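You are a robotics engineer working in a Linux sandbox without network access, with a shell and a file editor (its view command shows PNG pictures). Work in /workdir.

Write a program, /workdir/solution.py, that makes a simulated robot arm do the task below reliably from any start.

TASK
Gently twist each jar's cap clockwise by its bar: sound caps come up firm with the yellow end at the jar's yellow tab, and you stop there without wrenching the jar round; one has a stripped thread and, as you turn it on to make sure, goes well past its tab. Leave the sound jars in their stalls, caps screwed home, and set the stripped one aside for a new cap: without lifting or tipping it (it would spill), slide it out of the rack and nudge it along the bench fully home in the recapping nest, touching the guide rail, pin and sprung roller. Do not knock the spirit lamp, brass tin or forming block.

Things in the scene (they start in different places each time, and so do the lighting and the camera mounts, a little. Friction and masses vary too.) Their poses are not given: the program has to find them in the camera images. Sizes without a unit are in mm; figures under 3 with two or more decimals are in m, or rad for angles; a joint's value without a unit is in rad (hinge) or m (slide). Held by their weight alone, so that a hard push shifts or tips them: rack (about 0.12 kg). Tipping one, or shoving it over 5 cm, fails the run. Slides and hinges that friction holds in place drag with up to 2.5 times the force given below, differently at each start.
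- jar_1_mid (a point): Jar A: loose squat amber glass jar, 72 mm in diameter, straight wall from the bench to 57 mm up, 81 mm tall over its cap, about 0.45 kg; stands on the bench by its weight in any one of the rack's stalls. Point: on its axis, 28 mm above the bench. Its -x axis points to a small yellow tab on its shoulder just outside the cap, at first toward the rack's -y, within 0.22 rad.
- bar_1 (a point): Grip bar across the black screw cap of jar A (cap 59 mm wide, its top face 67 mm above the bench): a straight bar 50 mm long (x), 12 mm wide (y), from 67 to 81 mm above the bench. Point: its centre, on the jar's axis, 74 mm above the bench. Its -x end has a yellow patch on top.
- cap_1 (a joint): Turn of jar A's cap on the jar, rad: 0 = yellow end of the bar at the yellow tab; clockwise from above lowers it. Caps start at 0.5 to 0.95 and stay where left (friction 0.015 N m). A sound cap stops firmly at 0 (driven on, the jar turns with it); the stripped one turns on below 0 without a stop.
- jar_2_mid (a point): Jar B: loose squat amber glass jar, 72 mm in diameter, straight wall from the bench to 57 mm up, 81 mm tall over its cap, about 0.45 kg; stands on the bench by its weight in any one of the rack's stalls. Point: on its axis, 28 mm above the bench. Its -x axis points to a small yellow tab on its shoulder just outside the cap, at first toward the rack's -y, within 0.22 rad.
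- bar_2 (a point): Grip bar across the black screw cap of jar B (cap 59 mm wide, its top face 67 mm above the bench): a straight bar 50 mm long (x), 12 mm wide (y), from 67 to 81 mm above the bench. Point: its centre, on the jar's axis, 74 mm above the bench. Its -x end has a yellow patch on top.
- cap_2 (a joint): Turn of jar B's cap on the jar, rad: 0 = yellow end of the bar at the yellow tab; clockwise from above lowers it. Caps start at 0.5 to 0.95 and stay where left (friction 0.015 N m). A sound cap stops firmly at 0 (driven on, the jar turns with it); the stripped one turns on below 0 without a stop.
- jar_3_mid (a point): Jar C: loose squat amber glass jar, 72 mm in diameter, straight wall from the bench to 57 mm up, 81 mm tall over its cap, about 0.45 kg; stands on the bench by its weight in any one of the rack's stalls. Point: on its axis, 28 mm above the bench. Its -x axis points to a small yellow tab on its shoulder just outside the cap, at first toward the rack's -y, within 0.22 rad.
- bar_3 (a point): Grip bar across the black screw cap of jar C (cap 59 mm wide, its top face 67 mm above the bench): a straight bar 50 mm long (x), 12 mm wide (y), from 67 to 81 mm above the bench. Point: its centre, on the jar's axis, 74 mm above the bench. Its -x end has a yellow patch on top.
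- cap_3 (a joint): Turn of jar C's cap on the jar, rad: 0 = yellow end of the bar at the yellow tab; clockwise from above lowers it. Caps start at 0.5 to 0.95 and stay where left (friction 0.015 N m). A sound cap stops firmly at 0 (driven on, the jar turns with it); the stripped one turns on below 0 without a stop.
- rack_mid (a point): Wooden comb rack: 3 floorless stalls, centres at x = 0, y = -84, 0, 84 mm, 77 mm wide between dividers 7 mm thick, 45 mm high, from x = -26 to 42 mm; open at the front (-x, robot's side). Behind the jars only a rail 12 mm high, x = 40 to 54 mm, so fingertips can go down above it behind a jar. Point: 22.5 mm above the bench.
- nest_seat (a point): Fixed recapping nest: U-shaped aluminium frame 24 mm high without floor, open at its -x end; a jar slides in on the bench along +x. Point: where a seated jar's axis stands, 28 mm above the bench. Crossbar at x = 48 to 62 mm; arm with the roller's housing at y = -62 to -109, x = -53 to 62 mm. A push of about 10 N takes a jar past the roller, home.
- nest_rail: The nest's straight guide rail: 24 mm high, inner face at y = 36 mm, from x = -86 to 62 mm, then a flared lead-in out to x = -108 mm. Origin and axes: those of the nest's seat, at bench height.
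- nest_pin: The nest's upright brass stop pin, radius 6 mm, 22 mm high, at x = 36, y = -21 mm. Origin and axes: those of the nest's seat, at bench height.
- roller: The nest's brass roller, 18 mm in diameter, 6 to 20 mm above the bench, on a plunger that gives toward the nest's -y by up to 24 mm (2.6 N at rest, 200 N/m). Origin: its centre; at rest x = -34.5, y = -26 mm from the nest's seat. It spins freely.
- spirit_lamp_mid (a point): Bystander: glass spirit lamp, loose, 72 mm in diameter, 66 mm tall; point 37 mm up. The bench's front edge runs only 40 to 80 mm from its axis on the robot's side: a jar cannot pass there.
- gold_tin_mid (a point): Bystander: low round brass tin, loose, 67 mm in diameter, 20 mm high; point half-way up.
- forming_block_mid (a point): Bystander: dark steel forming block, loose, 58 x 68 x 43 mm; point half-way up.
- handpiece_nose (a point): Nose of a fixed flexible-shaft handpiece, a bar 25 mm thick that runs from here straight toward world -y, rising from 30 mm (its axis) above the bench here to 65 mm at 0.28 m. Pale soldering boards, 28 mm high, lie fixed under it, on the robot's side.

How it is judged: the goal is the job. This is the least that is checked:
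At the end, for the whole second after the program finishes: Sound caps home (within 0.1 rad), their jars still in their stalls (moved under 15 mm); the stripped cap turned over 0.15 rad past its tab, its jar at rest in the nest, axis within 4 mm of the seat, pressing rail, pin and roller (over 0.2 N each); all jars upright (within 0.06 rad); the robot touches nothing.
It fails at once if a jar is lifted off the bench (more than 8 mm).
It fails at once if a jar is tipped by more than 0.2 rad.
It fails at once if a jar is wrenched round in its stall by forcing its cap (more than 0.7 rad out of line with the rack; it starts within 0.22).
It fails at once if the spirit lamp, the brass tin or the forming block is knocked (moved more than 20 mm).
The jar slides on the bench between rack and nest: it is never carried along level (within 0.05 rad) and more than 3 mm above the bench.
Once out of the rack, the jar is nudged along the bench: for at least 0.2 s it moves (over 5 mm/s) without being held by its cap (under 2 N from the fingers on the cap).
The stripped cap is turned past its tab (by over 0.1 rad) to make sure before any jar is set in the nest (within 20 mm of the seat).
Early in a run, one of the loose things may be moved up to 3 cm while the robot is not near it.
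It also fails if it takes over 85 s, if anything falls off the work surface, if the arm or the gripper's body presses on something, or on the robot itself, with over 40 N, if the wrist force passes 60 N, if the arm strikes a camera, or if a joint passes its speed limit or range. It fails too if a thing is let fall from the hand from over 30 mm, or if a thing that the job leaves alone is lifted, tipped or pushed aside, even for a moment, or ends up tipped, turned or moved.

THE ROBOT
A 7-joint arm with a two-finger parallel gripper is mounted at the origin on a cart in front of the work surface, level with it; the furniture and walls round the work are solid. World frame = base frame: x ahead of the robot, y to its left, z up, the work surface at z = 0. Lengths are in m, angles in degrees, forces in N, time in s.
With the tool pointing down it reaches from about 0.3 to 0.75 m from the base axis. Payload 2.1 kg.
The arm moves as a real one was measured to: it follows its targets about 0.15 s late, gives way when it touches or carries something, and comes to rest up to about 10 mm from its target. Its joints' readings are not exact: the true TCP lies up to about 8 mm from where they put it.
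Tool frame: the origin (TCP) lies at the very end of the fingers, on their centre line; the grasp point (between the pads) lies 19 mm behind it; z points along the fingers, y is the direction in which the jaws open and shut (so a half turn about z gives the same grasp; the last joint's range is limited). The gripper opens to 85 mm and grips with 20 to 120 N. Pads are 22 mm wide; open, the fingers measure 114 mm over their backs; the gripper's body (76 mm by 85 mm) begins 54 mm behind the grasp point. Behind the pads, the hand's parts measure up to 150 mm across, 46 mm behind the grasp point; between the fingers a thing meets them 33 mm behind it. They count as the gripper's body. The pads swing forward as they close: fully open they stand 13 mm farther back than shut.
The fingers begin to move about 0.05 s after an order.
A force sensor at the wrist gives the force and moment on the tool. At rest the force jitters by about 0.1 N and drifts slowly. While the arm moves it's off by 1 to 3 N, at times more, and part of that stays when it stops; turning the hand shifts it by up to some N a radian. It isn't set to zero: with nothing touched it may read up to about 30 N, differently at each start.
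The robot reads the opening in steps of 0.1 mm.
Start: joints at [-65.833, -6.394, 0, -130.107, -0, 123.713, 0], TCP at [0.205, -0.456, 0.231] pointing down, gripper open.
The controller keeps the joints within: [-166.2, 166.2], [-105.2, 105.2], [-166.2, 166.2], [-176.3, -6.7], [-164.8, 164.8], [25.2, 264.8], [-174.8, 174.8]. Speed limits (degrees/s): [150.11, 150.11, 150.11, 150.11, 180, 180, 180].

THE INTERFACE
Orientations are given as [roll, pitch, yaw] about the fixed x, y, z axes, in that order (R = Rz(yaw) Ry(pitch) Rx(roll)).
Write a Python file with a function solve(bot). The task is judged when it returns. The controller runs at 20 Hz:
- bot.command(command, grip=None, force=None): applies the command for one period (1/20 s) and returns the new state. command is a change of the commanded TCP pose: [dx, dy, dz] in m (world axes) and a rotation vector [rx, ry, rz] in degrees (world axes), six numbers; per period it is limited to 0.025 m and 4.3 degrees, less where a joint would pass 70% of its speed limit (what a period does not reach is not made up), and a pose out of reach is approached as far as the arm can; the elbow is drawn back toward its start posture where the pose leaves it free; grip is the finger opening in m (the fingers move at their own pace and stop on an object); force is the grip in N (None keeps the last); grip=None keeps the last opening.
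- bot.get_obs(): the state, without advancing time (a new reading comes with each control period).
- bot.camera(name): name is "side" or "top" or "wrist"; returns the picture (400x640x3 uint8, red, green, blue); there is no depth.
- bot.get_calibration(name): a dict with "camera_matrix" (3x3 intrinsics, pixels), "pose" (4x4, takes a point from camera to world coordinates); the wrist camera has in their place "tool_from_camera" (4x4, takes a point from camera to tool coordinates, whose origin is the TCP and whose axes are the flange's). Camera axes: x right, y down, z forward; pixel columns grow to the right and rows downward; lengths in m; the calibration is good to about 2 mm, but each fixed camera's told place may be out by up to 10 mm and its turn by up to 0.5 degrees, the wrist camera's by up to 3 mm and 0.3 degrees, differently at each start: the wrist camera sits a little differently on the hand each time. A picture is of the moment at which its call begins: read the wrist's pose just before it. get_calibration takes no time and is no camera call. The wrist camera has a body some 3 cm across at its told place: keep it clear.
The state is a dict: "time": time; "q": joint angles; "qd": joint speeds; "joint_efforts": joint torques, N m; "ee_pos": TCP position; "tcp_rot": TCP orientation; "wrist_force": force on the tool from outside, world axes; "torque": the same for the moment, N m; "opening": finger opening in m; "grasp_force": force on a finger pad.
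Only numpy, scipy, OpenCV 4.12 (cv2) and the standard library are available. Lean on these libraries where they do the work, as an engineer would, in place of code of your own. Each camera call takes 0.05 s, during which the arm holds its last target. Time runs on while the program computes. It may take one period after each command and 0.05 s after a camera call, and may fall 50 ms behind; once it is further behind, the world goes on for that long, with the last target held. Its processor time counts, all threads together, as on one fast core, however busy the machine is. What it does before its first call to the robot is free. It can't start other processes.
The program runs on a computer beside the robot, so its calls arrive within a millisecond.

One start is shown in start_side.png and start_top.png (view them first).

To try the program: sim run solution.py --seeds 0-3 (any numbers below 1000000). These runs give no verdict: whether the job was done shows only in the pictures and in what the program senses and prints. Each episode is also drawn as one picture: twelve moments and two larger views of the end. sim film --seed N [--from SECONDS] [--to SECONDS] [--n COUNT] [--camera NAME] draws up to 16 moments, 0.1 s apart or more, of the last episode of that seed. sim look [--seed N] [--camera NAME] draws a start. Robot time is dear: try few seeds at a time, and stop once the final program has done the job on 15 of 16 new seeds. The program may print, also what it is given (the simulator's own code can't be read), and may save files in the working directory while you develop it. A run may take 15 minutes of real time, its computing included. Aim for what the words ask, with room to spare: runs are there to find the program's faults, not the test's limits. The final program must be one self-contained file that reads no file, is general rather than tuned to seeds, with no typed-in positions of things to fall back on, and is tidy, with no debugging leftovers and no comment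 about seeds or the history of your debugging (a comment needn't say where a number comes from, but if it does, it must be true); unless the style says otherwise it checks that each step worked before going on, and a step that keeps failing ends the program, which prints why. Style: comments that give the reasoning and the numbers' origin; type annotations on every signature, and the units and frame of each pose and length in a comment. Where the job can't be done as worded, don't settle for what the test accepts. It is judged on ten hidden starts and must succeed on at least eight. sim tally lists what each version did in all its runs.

View /workdir/start_side.png

View /workdir/start_top.png

```bash
cd /workdir; ls -la; sim --help; sim run --help; sim look --help; sim film --help; nproc; python3 -c "import cv2,scipy;print(cv2.__version__,scipy.__version__)"
```

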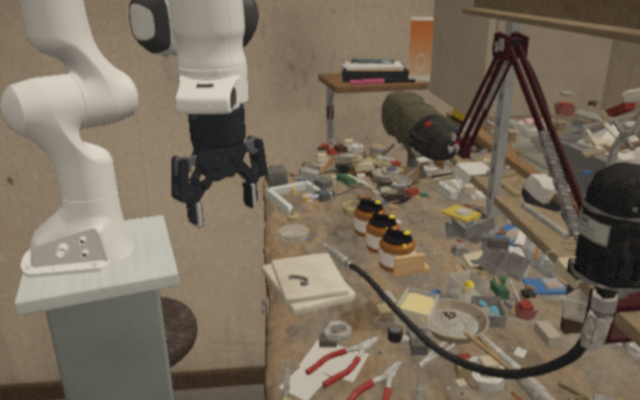

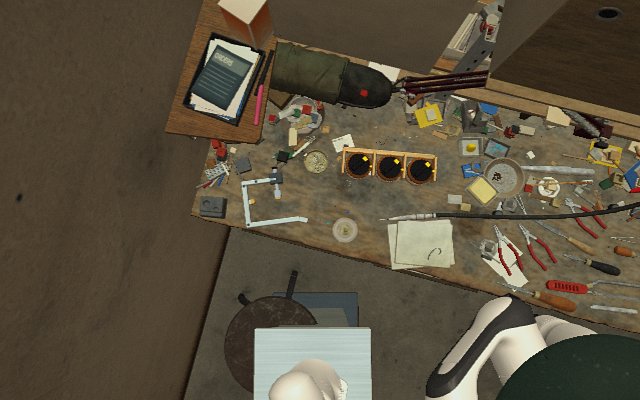

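```text
total 800
drwxr-xr-x  3 agent agent   4096 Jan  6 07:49 .
drwxr-xr-x 23 root  root    4096 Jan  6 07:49 ..
drwxr-xr-x  2 agent agent   4096 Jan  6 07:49 pics
-rw-r--r--  1 agent agent 364016 Jan  1  1970 start_side.png
-rw-r--r--  1 agent agent 441349 Jan  1  1970 start_top.png
usage: sim [-h] {run,look,film,tally} ...

positional arguments:
  {run,look,film,tally}

options:
  -h, --help            show this help message and exit
usage: sim run [-h] [--seeds SEEDS] [--film] program

positional arguments:
  program

options:
  -h, --help     show this help message and exit
  --seeds SEEDS
  --film
usage: sim look [-h] [--seed SEED] [--camera CAMERA]

options:
  -h, --help       show this help message and exit
  --seed SEED
  --camera CAMERA
usage: sim film [-h] [--seed SEED] [--from START] [--to STOP] [--n N]
                [--camera CAMERA]

options:
  -h, --help       show this help message and exit
  --seed SEED
  --from START
  --to STOP
  --n N
  --camera CAMERA
4
4.12.0 1.16.1
```

```bash
cd /workdir; for s in 1 2 3; do sim look --seed $s --camera top; done; sim look --seed 1 --camera wrist; sim look --seed 1; ls -la pics; sim tally
```

```text
picture: /workdir/pics/look_1.png
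picture: /workdir/pics/look_2.png
picture: /workdir/pics/look_3.png
picture: /workdir/pics/look_4.png
picture: /workdir/pics/look_5.png
total 2008
drwxr-xr-x 2 agent agent   4096 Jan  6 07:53 .
drwxr-xr-x 3 agent agent   4096 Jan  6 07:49 ..
-rw-r--r-- 1 agent agent 448858 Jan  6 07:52 look_1.png
-rw-r--r-- 1 agent agent 452984 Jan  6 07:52 look_2.png
-rw-r--r-- 1 agent agent 450381 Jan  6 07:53 look_3.png
-rw-r--r-- 1 agent agent 320144 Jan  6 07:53 look_4.png
-rw-r--r-- 1 agent agent 367438 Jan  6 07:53 look_5.png
no runs yet
```

```bash
cd /workdir; python3 -c "
import cv2,numpy as np
ims=[cv2.imread(p) for p in ['start_top.png','pics/look_1.png','pics/look_2.png','pics/look_3.png']]
print([i.shape for i in ims])
c=[cv2.resize(i[100:290,180:500],None,fx=3,fy=3,interpolation=cv2.INTER_CUBIC) for i in ims]
cv2.imwrite('a.png',np.vstack([np.hstack(c[:2]),np.hstack(c[2:])]))"
```

View /workdir/a.png

View /workdir/pics/look_4.png

```text
[(400, 640, 3), (400, 640, 3), (400, 640, 3), (400, 640, 3)]
```

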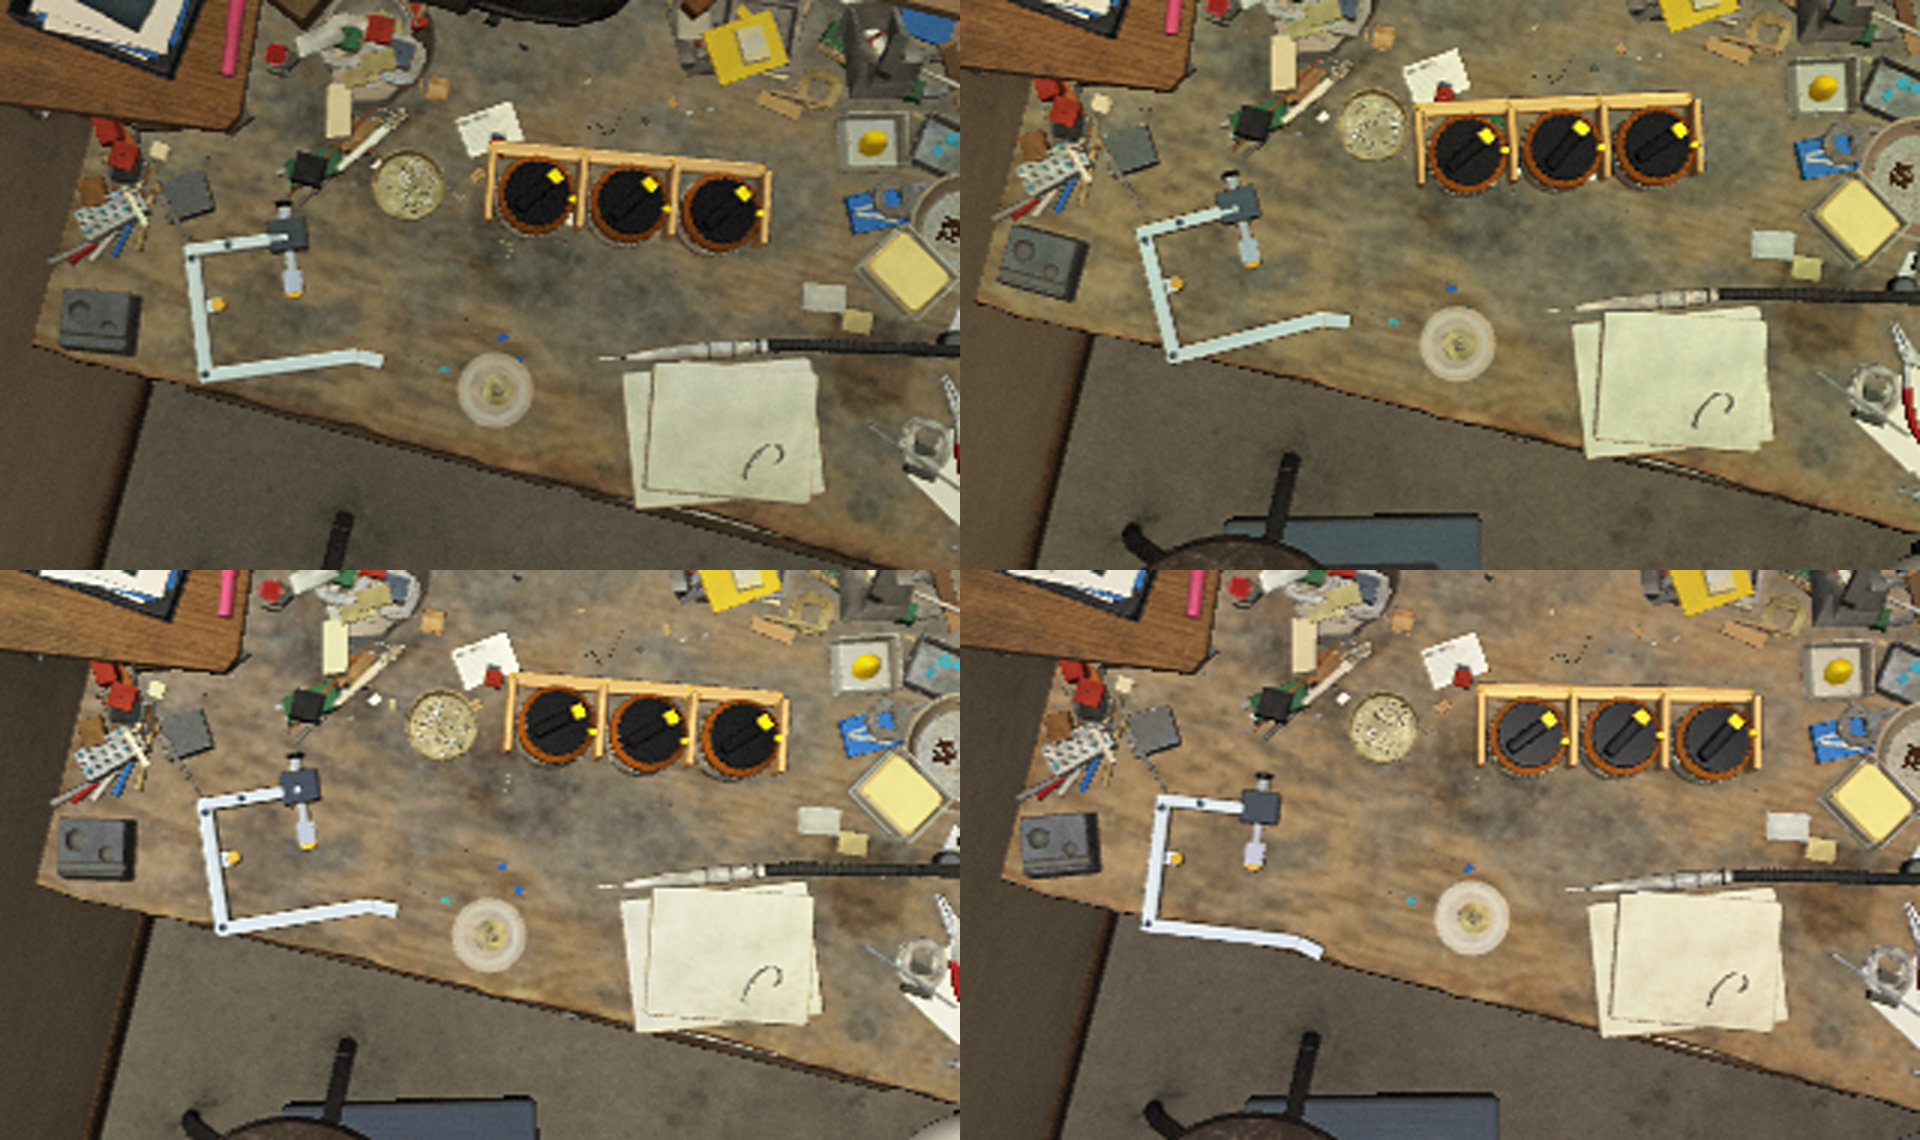

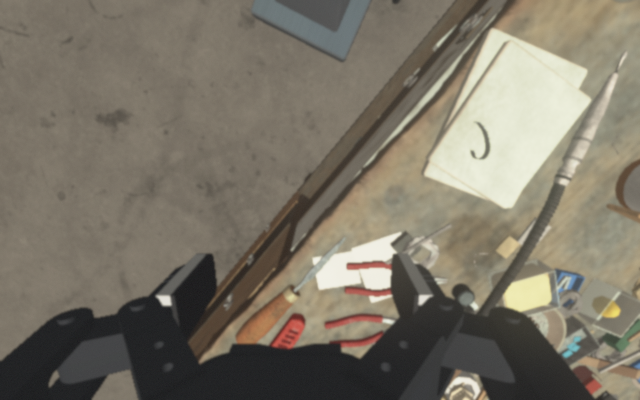

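```bash
cd /workdir; mkdir -p dev data; cat > dev/p0.py <<'E'
import numpy as np, pickle
def solve(bot):
    np.set_printoptions(precision=4,suppress=True)
    print(bot.get_obs())
    d={}
    for n in ['top','side','wrist']:
        print(n,bot.get_calibration(n)); d[n]=(bot.camera(n),bot.get_calibration(n))
    pickle.dump(d,open('data/p0.pkl','wb'))
E
time sim run dev/p0.py --seeds 1; ls data
```

```text
seed 1: ran (1.52 s, 0.07 s of it while the program computed)
  peaks (forces smoothed over 0.04 s; joint_speed as a share of its limit): {'wrist_N': 0.05, 'joint_speed': 0.0}
  printed:
    {'time': 0.0, 'q': array([ -65.8326,   -6.4322,    0.0003, -130.1576,    0.0005,  123.7073,
             -0.0007]), 'qd': array([-0.0856,  0.0285,  0.1062,  0.0828,  0.0511,  0.0947,  0.0429]), 'joint_efforts': array([ -0.0152, -26.7145,  -0.0812,  22.938 ,   0.6767,   2.429 ,
            -0.0133]), 'ee_pos': array([ 0.2046, -0.4559,  0.2312]), 'tcp_rot': array([-179.9996,    0.0181,  -65.8318]), 'wrist_force': array([ 1.1131, -6.9168, -3.1608]), 'torque': array([ 0.0186, -0.0068,  0.0039]), 'grasp_force': 0.0, 'opening': 0.085386}
    top {'camera_matrix': array([[497.9286,   0.    , 316.2692],
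           [  0.    , 497.9286, 187.5446],
           [  0.    ,   0.    ,   1.    ]]), 'pose': array([[-0.0192, -0.9989,  0.0426,  0.4264],
           [-0.9998,  0.019 , -0.0039, -0.007 ],
           [ 0.0031, -0.0427, -0.9991,  1.3792],
           [ 0.    ,  0.    ,  0.    ,  1.    ]])}
    side {'camera_matrix': array([[541.1267,   0.    , 324.4755],
           [  0.    , 541.1267, 189.0403],
           [  0.    ,   0.    ,   1.    ]]), 'pose': array([[ 0.9308, -0.1556,  0.3309,  0.0701],
           [-0.3654, -0.3685,  0.8548, -1.1553],
           [-0.011 , -0.9165, -0.3999,  0.5779],
           [ 0.    ,  0.    ,  0.    ,  1.    ]])}
    wrist {'camera_matrix': array([[295.0766,   0.    , 326.6605],
           [  0.    , 295.0766, 201.7852],
           [  0.    ,   0.    ,   1.    ]]), 'tool_from_camera': array([[ 0.0013,  0.9603,  0.279 , -0.0698],
           [-1.    ,  0.001 ,  0.0013, -0.0089],
           [ 0.0009, -0.279 ,  0.9603, -0.1425],
           [ 0.    ,  0.    ,  0.    ,  1.    ]])}
1 run
p0.pkl

real	0m36.101s
user	0m0.032s
sys	0m0.185s
```

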